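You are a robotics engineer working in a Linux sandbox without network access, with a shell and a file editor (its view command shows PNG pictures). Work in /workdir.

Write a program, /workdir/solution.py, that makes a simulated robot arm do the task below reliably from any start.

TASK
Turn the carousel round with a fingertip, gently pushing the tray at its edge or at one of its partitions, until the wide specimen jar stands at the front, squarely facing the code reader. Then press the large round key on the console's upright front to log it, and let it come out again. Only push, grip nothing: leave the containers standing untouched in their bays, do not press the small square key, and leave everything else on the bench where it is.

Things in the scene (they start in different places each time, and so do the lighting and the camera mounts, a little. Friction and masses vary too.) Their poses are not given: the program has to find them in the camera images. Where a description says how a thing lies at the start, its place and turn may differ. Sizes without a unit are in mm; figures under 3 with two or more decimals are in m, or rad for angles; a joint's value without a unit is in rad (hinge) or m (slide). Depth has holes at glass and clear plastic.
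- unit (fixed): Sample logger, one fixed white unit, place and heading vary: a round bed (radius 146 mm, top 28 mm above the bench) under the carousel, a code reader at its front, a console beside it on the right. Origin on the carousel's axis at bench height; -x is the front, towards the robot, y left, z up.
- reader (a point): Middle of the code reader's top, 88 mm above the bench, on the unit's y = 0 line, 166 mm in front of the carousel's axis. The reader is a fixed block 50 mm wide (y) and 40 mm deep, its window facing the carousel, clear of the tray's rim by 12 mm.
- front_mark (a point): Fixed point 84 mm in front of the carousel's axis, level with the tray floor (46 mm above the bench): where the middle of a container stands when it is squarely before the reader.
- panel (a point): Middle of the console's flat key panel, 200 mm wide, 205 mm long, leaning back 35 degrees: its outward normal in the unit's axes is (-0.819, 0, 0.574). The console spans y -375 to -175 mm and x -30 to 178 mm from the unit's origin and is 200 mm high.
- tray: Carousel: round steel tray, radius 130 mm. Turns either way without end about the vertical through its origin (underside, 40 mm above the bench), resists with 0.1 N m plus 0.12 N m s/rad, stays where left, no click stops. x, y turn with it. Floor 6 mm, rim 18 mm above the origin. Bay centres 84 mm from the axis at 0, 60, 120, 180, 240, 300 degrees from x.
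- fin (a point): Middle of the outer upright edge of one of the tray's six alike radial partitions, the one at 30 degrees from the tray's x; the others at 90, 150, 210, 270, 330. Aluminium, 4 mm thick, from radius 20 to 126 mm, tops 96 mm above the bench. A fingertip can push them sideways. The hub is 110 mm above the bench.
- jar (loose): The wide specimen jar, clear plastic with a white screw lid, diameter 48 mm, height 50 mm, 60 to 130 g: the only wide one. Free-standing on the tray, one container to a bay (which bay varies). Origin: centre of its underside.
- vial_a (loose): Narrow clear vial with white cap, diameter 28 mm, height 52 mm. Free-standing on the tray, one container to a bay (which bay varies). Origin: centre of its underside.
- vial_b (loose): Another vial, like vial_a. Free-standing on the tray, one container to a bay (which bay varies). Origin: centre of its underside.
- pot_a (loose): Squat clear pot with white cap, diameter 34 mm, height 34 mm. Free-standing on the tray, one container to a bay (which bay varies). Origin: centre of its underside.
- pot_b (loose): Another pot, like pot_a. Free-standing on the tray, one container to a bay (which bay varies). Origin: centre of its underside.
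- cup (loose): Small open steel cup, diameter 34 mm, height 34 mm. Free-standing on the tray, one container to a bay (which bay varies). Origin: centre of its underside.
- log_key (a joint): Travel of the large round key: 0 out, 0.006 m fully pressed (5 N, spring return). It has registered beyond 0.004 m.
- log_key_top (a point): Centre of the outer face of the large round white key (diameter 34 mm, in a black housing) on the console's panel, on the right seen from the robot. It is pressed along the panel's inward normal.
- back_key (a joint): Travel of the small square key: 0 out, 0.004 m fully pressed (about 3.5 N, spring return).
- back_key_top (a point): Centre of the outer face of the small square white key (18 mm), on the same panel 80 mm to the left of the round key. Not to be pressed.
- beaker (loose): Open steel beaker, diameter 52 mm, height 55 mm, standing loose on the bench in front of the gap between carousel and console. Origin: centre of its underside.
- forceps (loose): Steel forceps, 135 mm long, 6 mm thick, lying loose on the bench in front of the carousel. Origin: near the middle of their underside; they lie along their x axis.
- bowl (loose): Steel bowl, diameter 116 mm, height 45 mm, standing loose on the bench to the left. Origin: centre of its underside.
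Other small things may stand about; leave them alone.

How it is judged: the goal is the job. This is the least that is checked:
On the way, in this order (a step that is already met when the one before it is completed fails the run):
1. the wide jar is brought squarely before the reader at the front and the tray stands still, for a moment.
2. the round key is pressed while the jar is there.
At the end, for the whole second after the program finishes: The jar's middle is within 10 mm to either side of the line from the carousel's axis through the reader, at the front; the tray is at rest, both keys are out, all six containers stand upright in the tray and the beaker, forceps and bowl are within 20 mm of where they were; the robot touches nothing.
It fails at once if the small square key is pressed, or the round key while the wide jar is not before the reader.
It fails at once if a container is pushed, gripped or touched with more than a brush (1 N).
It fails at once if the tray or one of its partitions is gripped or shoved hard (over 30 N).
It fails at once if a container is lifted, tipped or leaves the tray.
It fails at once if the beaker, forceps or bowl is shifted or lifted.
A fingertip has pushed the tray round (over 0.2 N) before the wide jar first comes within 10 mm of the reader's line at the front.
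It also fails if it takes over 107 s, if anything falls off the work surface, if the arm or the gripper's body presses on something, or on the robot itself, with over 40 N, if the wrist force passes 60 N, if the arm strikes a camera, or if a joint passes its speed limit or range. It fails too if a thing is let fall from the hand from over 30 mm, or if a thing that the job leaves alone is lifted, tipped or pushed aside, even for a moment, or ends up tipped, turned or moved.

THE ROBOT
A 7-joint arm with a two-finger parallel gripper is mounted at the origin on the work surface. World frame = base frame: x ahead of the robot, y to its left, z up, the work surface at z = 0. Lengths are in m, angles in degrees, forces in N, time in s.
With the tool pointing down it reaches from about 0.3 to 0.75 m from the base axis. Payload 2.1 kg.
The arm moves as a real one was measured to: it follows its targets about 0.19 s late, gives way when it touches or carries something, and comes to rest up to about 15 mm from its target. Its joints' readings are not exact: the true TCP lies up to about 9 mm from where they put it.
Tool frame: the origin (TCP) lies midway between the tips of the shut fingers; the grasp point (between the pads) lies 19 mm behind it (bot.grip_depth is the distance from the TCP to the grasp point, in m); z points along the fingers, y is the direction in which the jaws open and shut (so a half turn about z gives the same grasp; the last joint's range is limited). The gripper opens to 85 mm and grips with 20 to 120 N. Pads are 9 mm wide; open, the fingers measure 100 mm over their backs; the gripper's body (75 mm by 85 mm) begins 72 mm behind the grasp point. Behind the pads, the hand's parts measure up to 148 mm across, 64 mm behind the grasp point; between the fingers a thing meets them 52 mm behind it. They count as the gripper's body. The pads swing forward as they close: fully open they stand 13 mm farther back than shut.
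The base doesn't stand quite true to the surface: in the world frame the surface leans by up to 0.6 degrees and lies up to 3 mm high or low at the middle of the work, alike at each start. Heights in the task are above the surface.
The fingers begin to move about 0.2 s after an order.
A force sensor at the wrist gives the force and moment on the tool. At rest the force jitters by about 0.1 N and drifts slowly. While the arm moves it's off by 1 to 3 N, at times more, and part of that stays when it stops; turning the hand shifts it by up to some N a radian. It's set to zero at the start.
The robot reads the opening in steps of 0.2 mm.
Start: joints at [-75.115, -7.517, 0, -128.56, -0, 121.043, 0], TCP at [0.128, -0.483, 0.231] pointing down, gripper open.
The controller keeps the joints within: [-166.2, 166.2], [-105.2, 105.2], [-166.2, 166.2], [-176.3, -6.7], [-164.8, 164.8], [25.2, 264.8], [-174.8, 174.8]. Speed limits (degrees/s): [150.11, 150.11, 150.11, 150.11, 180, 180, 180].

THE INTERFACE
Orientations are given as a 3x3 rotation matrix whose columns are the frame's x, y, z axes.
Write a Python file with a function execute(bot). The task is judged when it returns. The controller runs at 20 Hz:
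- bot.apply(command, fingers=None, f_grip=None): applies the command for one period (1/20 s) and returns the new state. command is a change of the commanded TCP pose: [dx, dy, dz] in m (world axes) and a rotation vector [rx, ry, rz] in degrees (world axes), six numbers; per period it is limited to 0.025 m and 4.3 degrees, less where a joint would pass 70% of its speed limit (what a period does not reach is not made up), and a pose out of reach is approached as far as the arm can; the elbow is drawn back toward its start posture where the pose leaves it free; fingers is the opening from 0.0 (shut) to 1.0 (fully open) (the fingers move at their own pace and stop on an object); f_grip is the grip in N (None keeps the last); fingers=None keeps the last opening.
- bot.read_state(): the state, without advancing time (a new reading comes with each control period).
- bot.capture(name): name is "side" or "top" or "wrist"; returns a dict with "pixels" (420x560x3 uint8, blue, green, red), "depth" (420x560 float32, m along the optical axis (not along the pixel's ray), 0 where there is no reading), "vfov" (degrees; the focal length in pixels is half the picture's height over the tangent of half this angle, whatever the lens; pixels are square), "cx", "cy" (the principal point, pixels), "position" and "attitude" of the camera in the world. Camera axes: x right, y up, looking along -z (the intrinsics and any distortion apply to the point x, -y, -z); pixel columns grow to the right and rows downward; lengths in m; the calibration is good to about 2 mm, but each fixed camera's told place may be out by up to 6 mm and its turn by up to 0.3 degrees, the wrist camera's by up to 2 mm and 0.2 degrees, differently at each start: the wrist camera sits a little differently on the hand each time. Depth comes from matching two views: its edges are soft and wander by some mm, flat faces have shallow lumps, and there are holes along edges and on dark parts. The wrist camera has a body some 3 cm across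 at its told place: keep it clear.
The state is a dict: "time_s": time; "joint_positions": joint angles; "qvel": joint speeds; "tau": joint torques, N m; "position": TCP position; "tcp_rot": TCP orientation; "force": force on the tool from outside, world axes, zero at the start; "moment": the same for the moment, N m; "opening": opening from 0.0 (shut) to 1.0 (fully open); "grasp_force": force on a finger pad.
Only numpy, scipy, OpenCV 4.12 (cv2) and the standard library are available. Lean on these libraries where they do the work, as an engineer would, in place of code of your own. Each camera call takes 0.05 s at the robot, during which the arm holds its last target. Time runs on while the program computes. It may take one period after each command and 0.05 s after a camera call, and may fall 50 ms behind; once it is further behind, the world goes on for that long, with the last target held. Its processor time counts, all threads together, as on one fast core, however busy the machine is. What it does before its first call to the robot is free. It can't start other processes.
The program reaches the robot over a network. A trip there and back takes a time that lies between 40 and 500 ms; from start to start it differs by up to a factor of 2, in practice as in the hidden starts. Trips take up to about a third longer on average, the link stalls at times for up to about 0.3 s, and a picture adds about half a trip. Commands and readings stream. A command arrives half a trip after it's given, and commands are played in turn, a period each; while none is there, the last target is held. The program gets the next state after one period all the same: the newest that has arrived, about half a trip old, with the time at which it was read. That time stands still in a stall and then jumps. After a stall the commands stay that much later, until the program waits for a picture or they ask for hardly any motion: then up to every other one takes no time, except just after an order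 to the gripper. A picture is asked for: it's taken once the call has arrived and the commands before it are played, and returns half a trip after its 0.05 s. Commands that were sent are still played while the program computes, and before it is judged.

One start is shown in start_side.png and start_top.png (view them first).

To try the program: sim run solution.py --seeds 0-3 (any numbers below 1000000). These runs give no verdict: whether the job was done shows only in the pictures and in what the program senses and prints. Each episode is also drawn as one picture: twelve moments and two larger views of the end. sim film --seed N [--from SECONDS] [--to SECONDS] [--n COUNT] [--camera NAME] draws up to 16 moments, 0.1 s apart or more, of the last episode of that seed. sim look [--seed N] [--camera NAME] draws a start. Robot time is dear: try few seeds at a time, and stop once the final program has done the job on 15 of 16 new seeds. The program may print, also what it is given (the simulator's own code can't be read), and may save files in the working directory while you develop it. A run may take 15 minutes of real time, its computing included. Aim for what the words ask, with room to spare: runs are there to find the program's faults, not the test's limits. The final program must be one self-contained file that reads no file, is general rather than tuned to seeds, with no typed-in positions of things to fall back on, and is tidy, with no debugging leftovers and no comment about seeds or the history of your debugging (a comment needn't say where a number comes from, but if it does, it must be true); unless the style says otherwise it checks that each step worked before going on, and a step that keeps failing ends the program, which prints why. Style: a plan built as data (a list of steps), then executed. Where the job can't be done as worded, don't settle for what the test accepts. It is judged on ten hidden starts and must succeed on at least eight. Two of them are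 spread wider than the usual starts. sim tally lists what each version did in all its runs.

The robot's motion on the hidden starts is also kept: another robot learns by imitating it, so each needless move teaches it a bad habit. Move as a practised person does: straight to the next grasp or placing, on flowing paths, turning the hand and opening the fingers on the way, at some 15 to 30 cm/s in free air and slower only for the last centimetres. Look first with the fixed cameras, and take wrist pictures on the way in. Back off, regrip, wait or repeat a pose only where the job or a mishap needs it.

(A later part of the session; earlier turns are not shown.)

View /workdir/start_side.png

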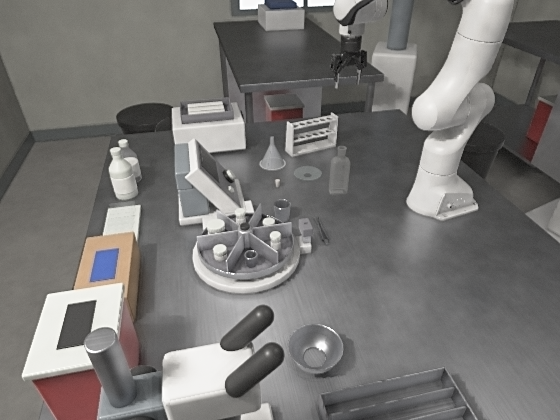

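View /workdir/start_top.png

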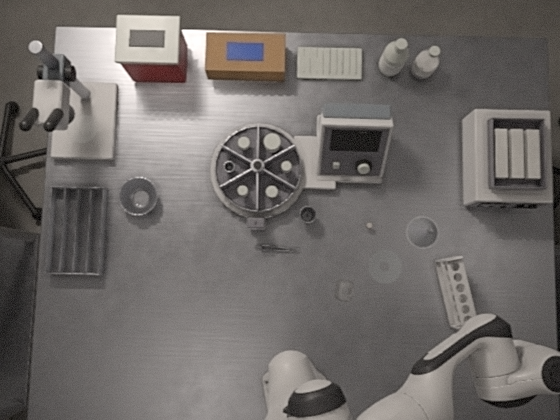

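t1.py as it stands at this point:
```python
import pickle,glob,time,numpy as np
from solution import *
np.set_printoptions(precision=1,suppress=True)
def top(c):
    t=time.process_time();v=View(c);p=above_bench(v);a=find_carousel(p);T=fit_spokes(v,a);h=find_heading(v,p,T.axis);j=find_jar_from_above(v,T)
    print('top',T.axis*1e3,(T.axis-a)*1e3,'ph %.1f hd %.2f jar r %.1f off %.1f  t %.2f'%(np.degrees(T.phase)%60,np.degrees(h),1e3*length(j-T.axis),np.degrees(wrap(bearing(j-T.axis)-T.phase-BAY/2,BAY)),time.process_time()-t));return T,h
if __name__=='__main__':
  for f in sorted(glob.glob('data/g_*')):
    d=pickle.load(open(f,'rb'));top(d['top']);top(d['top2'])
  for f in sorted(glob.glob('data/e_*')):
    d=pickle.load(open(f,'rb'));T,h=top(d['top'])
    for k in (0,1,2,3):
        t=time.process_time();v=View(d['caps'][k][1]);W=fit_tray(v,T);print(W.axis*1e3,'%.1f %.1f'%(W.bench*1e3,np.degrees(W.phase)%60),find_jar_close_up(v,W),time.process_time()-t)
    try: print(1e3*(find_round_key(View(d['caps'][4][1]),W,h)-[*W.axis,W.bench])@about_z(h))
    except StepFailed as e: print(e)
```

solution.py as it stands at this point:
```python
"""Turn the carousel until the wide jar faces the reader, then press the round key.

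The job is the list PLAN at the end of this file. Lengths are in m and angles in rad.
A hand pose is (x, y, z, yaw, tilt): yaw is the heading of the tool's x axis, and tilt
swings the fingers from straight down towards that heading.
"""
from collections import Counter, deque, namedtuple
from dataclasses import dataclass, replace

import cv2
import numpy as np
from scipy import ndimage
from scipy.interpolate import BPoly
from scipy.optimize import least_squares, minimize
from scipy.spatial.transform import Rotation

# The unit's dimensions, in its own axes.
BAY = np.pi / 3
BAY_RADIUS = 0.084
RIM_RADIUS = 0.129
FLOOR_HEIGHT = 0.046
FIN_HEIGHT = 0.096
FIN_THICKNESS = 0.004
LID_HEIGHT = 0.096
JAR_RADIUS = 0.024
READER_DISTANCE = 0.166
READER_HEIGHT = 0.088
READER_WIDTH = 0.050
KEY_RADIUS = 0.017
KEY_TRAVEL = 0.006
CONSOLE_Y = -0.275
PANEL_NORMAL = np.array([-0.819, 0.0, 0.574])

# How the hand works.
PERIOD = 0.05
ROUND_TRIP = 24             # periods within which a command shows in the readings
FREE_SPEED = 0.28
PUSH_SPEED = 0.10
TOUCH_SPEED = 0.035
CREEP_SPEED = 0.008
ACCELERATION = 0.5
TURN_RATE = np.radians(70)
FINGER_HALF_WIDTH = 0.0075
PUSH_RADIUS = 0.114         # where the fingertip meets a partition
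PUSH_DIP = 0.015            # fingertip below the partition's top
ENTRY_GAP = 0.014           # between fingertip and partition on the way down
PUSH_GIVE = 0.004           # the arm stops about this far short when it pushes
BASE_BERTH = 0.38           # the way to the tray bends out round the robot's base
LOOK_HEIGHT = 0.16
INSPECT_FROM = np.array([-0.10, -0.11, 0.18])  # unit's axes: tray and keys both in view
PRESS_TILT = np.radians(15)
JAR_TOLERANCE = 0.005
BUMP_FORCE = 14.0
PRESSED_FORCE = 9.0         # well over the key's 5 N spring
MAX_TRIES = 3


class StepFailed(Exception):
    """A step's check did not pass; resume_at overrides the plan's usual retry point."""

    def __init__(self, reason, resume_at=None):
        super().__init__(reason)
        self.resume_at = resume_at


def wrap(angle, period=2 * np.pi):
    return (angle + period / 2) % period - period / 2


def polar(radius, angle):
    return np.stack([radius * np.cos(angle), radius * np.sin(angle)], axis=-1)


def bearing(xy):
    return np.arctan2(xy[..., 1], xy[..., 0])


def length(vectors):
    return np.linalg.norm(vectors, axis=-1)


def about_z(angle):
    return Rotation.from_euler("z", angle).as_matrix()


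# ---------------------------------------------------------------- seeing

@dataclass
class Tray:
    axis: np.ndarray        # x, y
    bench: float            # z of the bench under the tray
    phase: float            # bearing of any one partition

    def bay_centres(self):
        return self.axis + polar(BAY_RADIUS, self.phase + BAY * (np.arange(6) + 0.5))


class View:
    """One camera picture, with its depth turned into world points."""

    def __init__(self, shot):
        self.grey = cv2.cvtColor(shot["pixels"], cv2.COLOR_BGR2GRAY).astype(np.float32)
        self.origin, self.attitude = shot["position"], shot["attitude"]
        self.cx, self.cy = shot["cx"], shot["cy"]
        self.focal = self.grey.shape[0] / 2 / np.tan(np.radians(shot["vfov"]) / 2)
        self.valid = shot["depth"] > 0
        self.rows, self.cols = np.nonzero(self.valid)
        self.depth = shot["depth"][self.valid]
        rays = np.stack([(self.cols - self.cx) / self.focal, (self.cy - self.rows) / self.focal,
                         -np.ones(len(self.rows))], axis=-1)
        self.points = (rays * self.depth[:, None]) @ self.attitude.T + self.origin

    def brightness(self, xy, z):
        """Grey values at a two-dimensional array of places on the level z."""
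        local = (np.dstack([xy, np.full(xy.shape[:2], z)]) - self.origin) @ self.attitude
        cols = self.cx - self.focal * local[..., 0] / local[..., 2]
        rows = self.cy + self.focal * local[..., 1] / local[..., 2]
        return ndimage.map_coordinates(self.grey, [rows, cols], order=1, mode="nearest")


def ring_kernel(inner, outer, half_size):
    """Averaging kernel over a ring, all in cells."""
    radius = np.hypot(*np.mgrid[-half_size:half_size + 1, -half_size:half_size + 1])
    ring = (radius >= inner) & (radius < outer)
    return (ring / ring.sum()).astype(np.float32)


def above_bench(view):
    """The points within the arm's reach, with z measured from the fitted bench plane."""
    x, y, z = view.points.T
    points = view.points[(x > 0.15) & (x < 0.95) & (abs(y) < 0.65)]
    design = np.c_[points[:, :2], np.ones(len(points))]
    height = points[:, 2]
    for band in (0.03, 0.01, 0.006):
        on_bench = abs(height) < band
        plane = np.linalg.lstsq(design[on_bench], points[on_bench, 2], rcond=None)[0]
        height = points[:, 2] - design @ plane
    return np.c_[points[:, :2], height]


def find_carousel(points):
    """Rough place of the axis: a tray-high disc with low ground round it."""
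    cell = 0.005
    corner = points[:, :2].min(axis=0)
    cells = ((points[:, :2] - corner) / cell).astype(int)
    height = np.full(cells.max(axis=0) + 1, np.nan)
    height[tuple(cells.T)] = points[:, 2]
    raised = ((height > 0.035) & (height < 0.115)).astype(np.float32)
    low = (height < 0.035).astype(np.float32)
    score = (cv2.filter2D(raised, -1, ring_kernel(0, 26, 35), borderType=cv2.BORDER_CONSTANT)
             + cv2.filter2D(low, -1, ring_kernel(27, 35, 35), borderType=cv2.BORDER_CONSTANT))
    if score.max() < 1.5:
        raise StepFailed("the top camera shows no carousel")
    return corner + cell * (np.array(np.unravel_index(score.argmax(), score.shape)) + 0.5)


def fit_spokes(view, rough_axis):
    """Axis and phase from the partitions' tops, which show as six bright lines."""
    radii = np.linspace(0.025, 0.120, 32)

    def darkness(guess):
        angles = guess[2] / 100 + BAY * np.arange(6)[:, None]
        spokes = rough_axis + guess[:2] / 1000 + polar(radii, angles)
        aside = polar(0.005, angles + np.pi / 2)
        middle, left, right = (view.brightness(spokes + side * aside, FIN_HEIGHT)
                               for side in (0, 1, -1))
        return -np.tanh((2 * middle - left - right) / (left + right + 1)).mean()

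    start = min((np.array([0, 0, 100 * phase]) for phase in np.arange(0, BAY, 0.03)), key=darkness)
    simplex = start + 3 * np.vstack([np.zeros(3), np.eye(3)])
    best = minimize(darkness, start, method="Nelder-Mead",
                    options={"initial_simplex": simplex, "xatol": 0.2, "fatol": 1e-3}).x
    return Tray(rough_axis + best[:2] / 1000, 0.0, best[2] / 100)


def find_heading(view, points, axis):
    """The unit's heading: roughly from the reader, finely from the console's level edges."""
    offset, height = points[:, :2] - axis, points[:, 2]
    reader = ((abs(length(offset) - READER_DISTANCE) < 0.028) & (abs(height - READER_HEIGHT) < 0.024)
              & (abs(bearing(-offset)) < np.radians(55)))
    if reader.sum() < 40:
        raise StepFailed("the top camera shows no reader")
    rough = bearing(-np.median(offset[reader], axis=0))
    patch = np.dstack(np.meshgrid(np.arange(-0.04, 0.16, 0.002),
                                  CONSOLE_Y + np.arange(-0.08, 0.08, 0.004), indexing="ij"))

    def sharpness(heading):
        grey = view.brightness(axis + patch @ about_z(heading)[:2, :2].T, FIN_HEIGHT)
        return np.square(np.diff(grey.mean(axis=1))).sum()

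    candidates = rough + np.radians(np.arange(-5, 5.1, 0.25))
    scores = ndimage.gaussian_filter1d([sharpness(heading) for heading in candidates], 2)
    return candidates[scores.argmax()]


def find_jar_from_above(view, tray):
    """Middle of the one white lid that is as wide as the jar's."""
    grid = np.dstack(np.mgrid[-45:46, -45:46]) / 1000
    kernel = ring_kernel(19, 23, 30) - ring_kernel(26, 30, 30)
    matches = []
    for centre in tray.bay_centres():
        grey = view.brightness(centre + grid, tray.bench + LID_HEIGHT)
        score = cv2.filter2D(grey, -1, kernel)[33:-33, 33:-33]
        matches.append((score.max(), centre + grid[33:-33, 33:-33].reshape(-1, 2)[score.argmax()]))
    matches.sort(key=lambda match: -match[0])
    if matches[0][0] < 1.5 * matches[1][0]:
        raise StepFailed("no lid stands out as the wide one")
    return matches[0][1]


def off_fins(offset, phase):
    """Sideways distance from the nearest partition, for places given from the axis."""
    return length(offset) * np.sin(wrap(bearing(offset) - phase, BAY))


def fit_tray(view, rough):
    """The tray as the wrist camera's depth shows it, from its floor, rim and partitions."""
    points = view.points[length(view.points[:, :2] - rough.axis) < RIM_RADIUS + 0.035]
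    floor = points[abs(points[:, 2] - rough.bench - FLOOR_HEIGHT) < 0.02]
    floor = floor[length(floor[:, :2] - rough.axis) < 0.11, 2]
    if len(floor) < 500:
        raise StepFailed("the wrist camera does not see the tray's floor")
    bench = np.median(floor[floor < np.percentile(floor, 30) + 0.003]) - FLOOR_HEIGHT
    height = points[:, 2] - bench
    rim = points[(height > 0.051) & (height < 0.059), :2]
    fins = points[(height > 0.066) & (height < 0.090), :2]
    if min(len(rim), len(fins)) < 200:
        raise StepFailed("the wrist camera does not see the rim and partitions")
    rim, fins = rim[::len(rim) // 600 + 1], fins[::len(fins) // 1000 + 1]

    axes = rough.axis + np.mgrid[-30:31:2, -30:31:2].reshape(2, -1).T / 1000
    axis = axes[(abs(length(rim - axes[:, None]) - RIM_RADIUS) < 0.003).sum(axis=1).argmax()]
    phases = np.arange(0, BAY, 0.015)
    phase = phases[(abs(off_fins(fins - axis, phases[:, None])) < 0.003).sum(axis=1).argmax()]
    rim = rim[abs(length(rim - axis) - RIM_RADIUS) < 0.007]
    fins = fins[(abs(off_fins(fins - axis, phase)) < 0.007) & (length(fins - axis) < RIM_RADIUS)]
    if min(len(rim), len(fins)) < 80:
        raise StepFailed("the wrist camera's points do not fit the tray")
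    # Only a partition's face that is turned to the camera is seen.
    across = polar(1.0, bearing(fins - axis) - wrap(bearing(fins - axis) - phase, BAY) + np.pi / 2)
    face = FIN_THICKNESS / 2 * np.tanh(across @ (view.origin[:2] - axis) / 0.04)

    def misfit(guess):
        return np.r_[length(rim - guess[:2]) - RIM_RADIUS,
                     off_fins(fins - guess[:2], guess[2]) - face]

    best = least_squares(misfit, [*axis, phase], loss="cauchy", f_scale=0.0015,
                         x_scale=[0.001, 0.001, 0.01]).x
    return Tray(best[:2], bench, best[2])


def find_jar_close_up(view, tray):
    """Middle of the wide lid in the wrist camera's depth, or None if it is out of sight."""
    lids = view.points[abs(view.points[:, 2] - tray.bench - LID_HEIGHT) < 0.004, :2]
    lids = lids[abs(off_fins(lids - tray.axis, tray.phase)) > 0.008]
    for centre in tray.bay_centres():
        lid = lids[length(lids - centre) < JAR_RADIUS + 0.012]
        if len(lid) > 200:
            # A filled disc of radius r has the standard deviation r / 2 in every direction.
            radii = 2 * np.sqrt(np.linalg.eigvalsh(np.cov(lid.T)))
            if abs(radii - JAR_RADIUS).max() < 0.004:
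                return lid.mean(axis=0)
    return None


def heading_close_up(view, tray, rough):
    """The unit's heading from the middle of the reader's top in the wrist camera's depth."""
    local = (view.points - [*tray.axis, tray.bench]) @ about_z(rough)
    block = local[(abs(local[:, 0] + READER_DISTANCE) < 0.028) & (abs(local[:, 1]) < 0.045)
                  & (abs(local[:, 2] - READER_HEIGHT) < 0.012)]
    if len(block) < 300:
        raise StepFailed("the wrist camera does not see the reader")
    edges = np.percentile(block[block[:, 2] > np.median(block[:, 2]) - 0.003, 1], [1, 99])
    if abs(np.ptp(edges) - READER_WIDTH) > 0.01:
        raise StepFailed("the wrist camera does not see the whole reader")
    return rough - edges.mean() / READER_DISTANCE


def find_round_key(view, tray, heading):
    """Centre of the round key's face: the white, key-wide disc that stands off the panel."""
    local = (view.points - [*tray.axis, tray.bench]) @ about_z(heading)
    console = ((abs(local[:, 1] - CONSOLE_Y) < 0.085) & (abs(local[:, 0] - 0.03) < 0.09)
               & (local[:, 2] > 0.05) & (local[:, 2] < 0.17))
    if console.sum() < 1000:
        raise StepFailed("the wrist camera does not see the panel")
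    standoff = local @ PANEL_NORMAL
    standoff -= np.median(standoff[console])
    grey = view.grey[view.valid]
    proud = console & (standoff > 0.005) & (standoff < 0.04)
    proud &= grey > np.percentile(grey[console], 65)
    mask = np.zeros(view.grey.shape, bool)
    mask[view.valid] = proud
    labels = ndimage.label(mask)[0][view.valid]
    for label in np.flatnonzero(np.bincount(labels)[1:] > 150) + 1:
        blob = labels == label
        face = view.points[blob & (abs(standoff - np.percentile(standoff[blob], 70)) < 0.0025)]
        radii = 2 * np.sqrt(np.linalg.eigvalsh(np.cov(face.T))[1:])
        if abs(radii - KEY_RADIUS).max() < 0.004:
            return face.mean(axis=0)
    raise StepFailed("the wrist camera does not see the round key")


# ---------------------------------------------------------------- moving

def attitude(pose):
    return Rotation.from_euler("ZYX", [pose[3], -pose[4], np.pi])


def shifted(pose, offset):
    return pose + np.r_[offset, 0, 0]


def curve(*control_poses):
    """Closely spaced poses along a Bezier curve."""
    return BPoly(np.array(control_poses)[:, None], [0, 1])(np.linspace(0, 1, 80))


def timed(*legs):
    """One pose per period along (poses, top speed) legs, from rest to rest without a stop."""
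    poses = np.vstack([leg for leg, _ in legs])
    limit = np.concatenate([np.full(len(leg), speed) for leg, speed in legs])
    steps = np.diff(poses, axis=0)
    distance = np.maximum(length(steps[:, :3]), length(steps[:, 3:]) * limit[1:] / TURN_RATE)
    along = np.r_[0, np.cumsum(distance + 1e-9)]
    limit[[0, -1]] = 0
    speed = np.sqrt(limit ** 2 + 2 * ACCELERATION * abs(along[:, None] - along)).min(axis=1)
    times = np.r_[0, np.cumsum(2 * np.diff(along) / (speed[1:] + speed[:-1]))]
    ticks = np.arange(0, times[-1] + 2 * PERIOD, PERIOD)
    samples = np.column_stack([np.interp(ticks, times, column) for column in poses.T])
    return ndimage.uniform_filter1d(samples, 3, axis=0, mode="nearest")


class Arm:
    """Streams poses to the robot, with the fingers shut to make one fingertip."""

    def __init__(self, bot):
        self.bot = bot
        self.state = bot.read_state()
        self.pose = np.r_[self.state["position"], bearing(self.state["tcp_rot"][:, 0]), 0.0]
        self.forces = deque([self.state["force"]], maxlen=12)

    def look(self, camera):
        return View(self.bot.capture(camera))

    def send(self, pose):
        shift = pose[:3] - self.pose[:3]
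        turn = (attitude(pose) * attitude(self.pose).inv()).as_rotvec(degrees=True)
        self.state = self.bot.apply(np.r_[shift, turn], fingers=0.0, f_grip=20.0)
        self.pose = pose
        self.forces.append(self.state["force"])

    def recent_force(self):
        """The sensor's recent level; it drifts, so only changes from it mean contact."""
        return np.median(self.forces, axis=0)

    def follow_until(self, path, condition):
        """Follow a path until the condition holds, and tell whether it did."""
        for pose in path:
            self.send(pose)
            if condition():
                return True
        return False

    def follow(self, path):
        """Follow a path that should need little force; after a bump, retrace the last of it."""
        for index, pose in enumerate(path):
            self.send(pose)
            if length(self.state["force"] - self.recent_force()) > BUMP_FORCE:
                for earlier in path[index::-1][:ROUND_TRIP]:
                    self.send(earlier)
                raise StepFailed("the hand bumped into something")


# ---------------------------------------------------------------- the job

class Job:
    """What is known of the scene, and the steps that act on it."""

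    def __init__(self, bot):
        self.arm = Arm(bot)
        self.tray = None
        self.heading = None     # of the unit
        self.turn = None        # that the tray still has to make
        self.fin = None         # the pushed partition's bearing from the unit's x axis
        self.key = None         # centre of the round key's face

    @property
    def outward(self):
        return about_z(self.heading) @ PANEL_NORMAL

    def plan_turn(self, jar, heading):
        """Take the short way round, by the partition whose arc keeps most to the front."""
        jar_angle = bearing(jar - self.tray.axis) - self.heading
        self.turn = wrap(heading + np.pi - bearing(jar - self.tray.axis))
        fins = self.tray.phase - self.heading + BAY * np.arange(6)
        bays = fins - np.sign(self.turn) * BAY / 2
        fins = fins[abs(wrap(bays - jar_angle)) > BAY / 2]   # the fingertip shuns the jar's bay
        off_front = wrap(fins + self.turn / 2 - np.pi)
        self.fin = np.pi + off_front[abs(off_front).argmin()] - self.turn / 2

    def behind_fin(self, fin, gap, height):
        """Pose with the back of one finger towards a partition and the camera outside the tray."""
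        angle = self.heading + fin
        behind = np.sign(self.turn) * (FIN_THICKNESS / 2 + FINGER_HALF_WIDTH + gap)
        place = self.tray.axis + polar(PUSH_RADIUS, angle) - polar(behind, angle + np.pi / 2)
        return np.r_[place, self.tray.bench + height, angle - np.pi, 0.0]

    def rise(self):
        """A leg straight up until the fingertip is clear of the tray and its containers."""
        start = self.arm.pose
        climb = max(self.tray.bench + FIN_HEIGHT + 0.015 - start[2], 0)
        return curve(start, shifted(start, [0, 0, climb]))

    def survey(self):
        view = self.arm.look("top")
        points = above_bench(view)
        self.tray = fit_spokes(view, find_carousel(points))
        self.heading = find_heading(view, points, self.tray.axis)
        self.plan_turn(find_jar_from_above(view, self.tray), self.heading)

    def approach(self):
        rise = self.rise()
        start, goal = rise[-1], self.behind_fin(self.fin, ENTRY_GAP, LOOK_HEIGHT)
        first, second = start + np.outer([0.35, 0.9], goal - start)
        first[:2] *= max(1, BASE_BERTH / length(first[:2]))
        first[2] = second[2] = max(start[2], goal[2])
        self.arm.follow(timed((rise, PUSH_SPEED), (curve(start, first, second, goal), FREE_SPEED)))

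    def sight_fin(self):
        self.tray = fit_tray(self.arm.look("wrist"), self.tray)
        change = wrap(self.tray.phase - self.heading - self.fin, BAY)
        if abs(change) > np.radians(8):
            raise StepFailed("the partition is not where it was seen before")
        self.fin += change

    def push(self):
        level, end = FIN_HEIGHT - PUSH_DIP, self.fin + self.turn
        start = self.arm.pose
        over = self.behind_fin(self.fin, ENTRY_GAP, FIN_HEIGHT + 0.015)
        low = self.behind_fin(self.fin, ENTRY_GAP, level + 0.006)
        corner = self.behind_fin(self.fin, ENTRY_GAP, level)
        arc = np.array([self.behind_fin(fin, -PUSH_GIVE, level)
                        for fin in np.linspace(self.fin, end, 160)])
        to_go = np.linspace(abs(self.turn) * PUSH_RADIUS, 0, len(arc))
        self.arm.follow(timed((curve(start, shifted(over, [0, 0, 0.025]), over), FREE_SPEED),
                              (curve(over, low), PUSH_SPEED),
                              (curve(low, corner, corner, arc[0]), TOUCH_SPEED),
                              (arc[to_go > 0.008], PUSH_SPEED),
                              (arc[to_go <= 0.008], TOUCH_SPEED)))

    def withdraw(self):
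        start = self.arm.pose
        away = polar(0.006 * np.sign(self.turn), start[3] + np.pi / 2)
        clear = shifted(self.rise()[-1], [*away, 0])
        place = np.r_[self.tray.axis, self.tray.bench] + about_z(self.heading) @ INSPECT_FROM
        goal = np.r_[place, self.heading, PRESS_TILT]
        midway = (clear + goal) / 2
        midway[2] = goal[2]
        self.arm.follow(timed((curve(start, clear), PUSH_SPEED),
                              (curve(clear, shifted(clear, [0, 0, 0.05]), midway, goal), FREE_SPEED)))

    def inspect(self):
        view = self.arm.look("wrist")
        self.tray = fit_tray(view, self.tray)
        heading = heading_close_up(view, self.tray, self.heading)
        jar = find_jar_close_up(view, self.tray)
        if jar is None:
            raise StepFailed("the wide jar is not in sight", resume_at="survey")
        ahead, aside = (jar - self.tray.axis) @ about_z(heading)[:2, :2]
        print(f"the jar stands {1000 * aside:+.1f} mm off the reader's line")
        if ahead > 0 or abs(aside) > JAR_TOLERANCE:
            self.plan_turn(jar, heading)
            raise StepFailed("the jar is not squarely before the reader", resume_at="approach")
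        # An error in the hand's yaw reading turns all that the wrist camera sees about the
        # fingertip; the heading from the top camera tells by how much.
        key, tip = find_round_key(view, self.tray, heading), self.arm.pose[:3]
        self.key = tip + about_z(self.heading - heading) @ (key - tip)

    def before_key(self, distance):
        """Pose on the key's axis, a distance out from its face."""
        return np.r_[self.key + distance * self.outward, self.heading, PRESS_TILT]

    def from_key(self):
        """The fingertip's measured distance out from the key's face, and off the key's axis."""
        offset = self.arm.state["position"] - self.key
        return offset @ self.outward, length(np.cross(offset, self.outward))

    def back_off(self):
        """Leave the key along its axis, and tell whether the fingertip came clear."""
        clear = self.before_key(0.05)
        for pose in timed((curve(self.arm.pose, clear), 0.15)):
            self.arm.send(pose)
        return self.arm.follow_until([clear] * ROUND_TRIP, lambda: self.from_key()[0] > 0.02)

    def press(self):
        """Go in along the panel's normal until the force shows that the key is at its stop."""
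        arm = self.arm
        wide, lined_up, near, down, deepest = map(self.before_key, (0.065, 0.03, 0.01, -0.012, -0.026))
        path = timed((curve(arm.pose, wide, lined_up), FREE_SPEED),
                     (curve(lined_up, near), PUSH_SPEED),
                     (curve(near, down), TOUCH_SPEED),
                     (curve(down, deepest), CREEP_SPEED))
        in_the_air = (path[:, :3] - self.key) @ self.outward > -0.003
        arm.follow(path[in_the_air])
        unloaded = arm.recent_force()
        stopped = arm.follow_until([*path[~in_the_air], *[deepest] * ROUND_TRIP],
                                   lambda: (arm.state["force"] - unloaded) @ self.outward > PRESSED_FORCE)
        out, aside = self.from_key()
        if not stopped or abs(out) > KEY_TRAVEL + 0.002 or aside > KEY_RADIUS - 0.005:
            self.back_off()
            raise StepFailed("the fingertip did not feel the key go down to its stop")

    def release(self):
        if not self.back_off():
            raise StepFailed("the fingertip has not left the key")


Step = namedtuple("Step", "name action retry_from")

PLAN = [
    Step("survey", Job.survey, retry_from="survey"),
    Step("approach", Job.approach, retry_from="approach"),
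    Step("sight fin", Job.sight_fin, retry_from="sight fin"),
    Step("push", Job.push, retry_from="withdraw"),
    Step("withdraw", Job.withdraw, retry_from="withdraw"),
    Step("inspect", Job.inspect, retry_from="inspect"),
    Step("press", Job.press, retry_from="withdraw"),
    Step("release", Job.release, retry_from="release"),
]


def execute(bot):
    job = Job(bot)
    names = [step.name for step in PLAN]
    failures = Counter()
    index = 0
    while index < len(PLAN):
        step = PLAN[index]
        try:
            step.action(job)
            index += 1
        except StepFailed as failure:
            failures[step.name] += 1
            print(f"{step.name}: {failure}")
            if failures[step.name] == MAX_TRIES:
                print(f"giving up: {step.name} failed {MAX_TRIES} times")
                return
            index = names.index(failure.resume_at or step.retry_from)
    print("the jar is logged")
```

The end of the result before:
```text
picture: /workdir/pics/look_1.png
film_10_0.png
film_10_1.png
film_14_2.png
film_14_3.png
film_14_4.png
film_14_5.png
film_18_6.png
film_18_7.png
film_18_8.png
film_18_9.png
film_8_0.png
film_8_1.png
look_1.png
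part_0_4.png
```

```bash
cd /workdir; cat > v7.py <<'E'
import pickle,sys,numpy as np,cv2
from solution import *
d=pickle.load(open(sys.argv[1],'rb'));M={m[0]:m for m in d['marks']};T0=Tray(**M['approach'][3])
ims=[]
for c in (d['caps'][0],d['caps'][-2]):
    v=View(c[1]);t=fit_spokes(v,T0.axis);j=find_jar_from_above(v,t);print(t,j,length(j-T0.axis))
    g=np.dstack(np.mgrid[.21:-.21:-.001,.21:-.21:-.001]);ims.append(cv2.cvtColor(v.brightness(T0.axis+g,.096).astype('u1'),cv2.COLOR_GRAY2BGR))
v=View(d['caps'][2][1]);T=Tray(**M['press'][3]);print(length(find_jar_close_up(v,T)-T.axis))
cv2.imwrite('a.png',np.hstack(ims+[d['caps'][2][1]['pixels']]))
E
python3 v7.py data/r_1799222268665.pkl
```

View /workdir/a.png

```text
Tray(axis=array([0.59705846, 0.01434712]), bench=0.0, phase=np.float64(1.015502971468779)) [0.59872036 0.09630493] 0.08202550465186811
Tray(axis=array([0.59057471, 0.01245974]), bench=0.0, phase=np.float64(0.4500512063647102)) [0.50580179 0.01863216] 0.09138431551367075
0.08676294315477154
```

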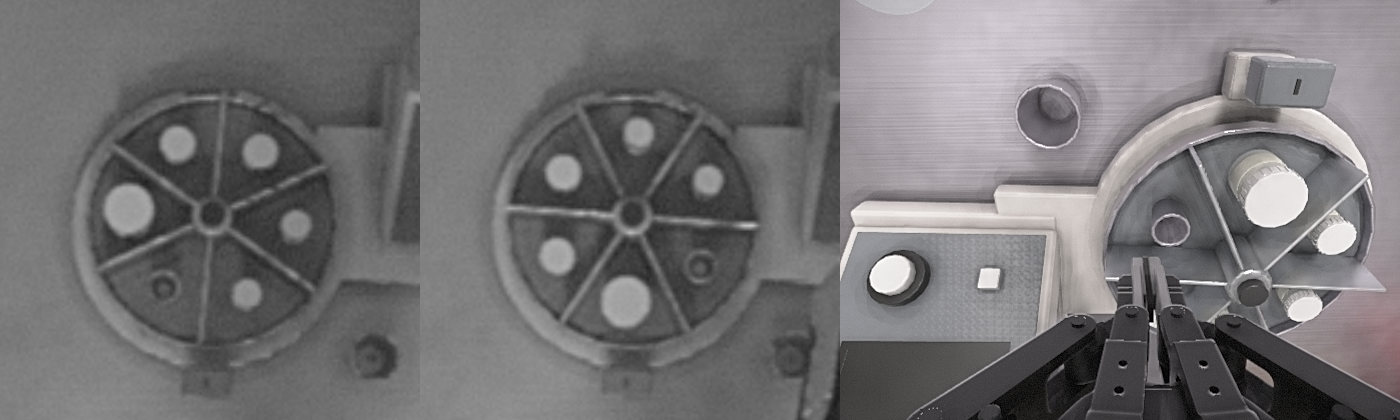

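```bash
cd /workdir; python3 - <<'E'
s=open('solution.py').read()
def r(a,b):
    global s
    assert s.count(a)==1,a
    s=s.replace(a,b)
a=s.index('    radii = np.linspace(0.025');b=s.index('def find_heading')
s=s[:a]+'''    radii = np.linspace(0.025, 0.120, 16)

    def contrast(guesses):
        angles = guesses[:, 2, None, None] + BAY * np.arange(6)[:, None]
        spokes = guesses[:, None, None, :2] + polar(radii, angles)
        aside = polar(0.005, angles + np.pi / 2)
        middle, left, right = (view.brightness(spokes + side * aside, FIN_HEIGHT)
                               for side in (0, 1, -1))
        return np.tanh((2 * middle - left - right) / (left + right + 1)).mean(axis=(1, 2))

    best = np.r_[rough_axis, 0.0]
    for step, turn, turns in ((0.003, BAY / 28, 14), (0.001, 0.012, 3), (0.0003, 0.004, 2)):
        grid = np.mgrid[-3:4, -3:4, -turns:turns + 1].reshape(3, -1).T
        guesses = best + grid * [step, step, turn]
        best = guesses[contrast(guesses).argmax()]
    return Tray(best[:2], 0.0, best[2])


'''+s[b:]
r('''        """Grey values at a two-dimensional array of places on the level z."""
        local = (np.dstack([xy, np.full(xy.shape[:2], z)]) - self.origin) @ self.attitude
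''','''        """Grey values at an array of places on the level z."""
        local = xy @ self.attitude[:2] + ([0, 0, z] - self.origin) @ self.attitude
''')
r("least_squares, minimize","least_squares")
r("dataclass, replace","dataclass")
r('''        wide, lined_up, near, down, deepest = map(self.before_key, (0.065, 0.03, 0.01, -0.012, -0.026))
''','''        # The arm gives way by about 1 mm per N, so the last targets lie well behind the face.
        wide, lined_up, near = map(self.before_key, (0.065, 0.03, 0.01))
        down, deepest = map(self.before_key, (-0.018, -0.032))
''')
r("CREEP_SPEED = 0.008","CREEP_SPEED = 0.01")
r("abs(out) > KEY_TRAVEL + 0.002","not -2 * KEY_TRAVEL < out < 0.004")
r('''        stopped = arm.follow_until([*path[~in_the_air], *[deepest] * ROUND_TRIP],
                                   lambda: (arm.state["force"] - unloaded) @ self.outward > PRESSED_FORCE)
''','''        stopped = arm.follow_until(
            [*path[~in_the_air], *[deepest] * ROUND_TRIP],
            lambda: (arm.state["force"] - unloaded) @ self.outward > PRESSED_FORCE)
''')
open('solution.py','w').write(s)
E
cat > t2.py <<'E'
import pickle,glob,time,numpy as np
from solution import *
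import solution
from t1 import top
for f in sorted(glob.glob('data/[ge]_*')): top(pickle.load(open(f,'rb'))['top'])
for f in sorted(glob.glob('data/r_*')+glob.glob('old/r_*')):
    d=pickle.load(open(f,'rb'));T,h=top(d['caps'][0][1]);v=View(d['caps'][-2][1]);t=fit_spokes(v,T.axis+[.004,0]);print('   end',1e3*(t.axis-T.axis))
    grid = np.dstack(np.mgrid[-45:46, -45:46]) / 1000;kernel = ring_kernel(19, 23, 30) - ring_kernel(26, 30, 30);v=View(d['caps'][0][1])
    print('   lids',np.sort([cv2.filter2D(v.brightness(c+grid,.096),-1,kernel)[33:-33,33:-33].max() for c in T.bay_centres()]))
E
OMP_NUM_THREADS=1 python3 t2.py
```

```text
top [518.5 266.8] [-4.  -0.7] ph 6.0 hd 7.35 jar r 83.6 off 0.6  t 0.10
top [613.8  28.5] [-3.7  1. ] ph 56.6 hd -9.13 jar r 84.3 off 0.9  t 0.09
top [518.5 266.8] [-4.  -0.7] ph 6.0 hd 7.35 jar r 83.6 off 0.6  t 0.09
top [608.2 -11.5] [-4.3  1. ] ph 43.1 hd -7.69 jar r 84.7 off 0.5  t 0.09
top [585.2 166.5] [-2.3 -1. ] ph 54.0 hd 0.93 jar r 83.6 off -0.6  t 0.09
top [613.8  28.5] [-3.7  1. ] ph 56.6 hd -9.13 jar r 84.3 off 0.9  t 0.09
top [608.8 104.8] [-3.7  2.3] ph 46.1 hd -4.63 jar r 84.0 off 0.0  t 0.09
top [598.1  12.8] [-4.4  0.3] ph 45.5 hd -8.17 jar r 83.3 off -0.8  t 0.09
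top [629.1 113.1] [-3.4 -4.4] ph 14.1 hd 3.90 jar r 84.0 off 0.0  t 0.08
   end [-0.3 -0.3]
   lids [13.8 26.8 29.7 30.3 34.  84.7]
top [590.8  12.2] [-6.7 -0.3] ph 54.3 hd -2.20 jar r 83.9 off 0.7  t 0.08
   end [-0.3  0.3]
   lids [10.3 19.3 20.2 26.  26.9 83.8]
top [556.2 203.8] [-6.3  1.3] ph 2.8 hd -4.89 jar r 83.0 off 0.0  t 0.08
   end [0.  0.3]
   lids [ 20.7  29.   29.2  39.7  41.  115.8]
top [581.2 210.8] [-6.3 -1.7] ph 2.1 hd 4.52 jar r 85.0 off -0.7  t 0.08
   end [ 0.  -0.3]
   lids [14.3 22.  24.8 26.3 29.7 70.7]
top [613.8  28.5] [-3.7  1. ] ph 56.6 hd -9.13 jar r 84.3 off 0.9  t 0.08
   end [0.  0.3]
   lids [ 7.2 27.3 28.6 29.7 33.3 77.5]
top [518.5 266.8] [-4.  -0.7] ph 6.0 hd 7.35 jar r 83.6 off 0.6  t 0.08
   end [0. 0.]
   lids [15.1 31.6 32.3 32.4 40.3 94.8]
top [585.2 166.5] [-2.3 -1. ] ph 54.0 hd 0.93 jar r 83.6 off -0.6  t 0.08
   end [-0.3  0. ]
   lids [ 13.5  29.6  32.6  36.6  37.3 113.1]
top [598.1  12.8] [-4.4  0.3] ph 45.5 hd -8.17 jar r 83.3 off -0.8  t 0.08
   end [-0.3  0. ]
   lids [12.  21.  27.4 27.5 27.7 72.4]
top [608.2 -11.5] [-4.3  1. ] ph 43.1 hd -7.69 jar r 84.7 off 0.5  t 0.08
   end [0. 0.]
   lids [15.6 27.3 30.4 34.1 35.4 94.7]
top [608.8 104.8] [-3.7  2.3] ph 46.1 hd -4.63 jar r 84.0 off 0.0  t 0.08
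   end [ 0.  -0.3]
   lids [ 8.  28.8 29.8 30.4 30.8 80.7]
```

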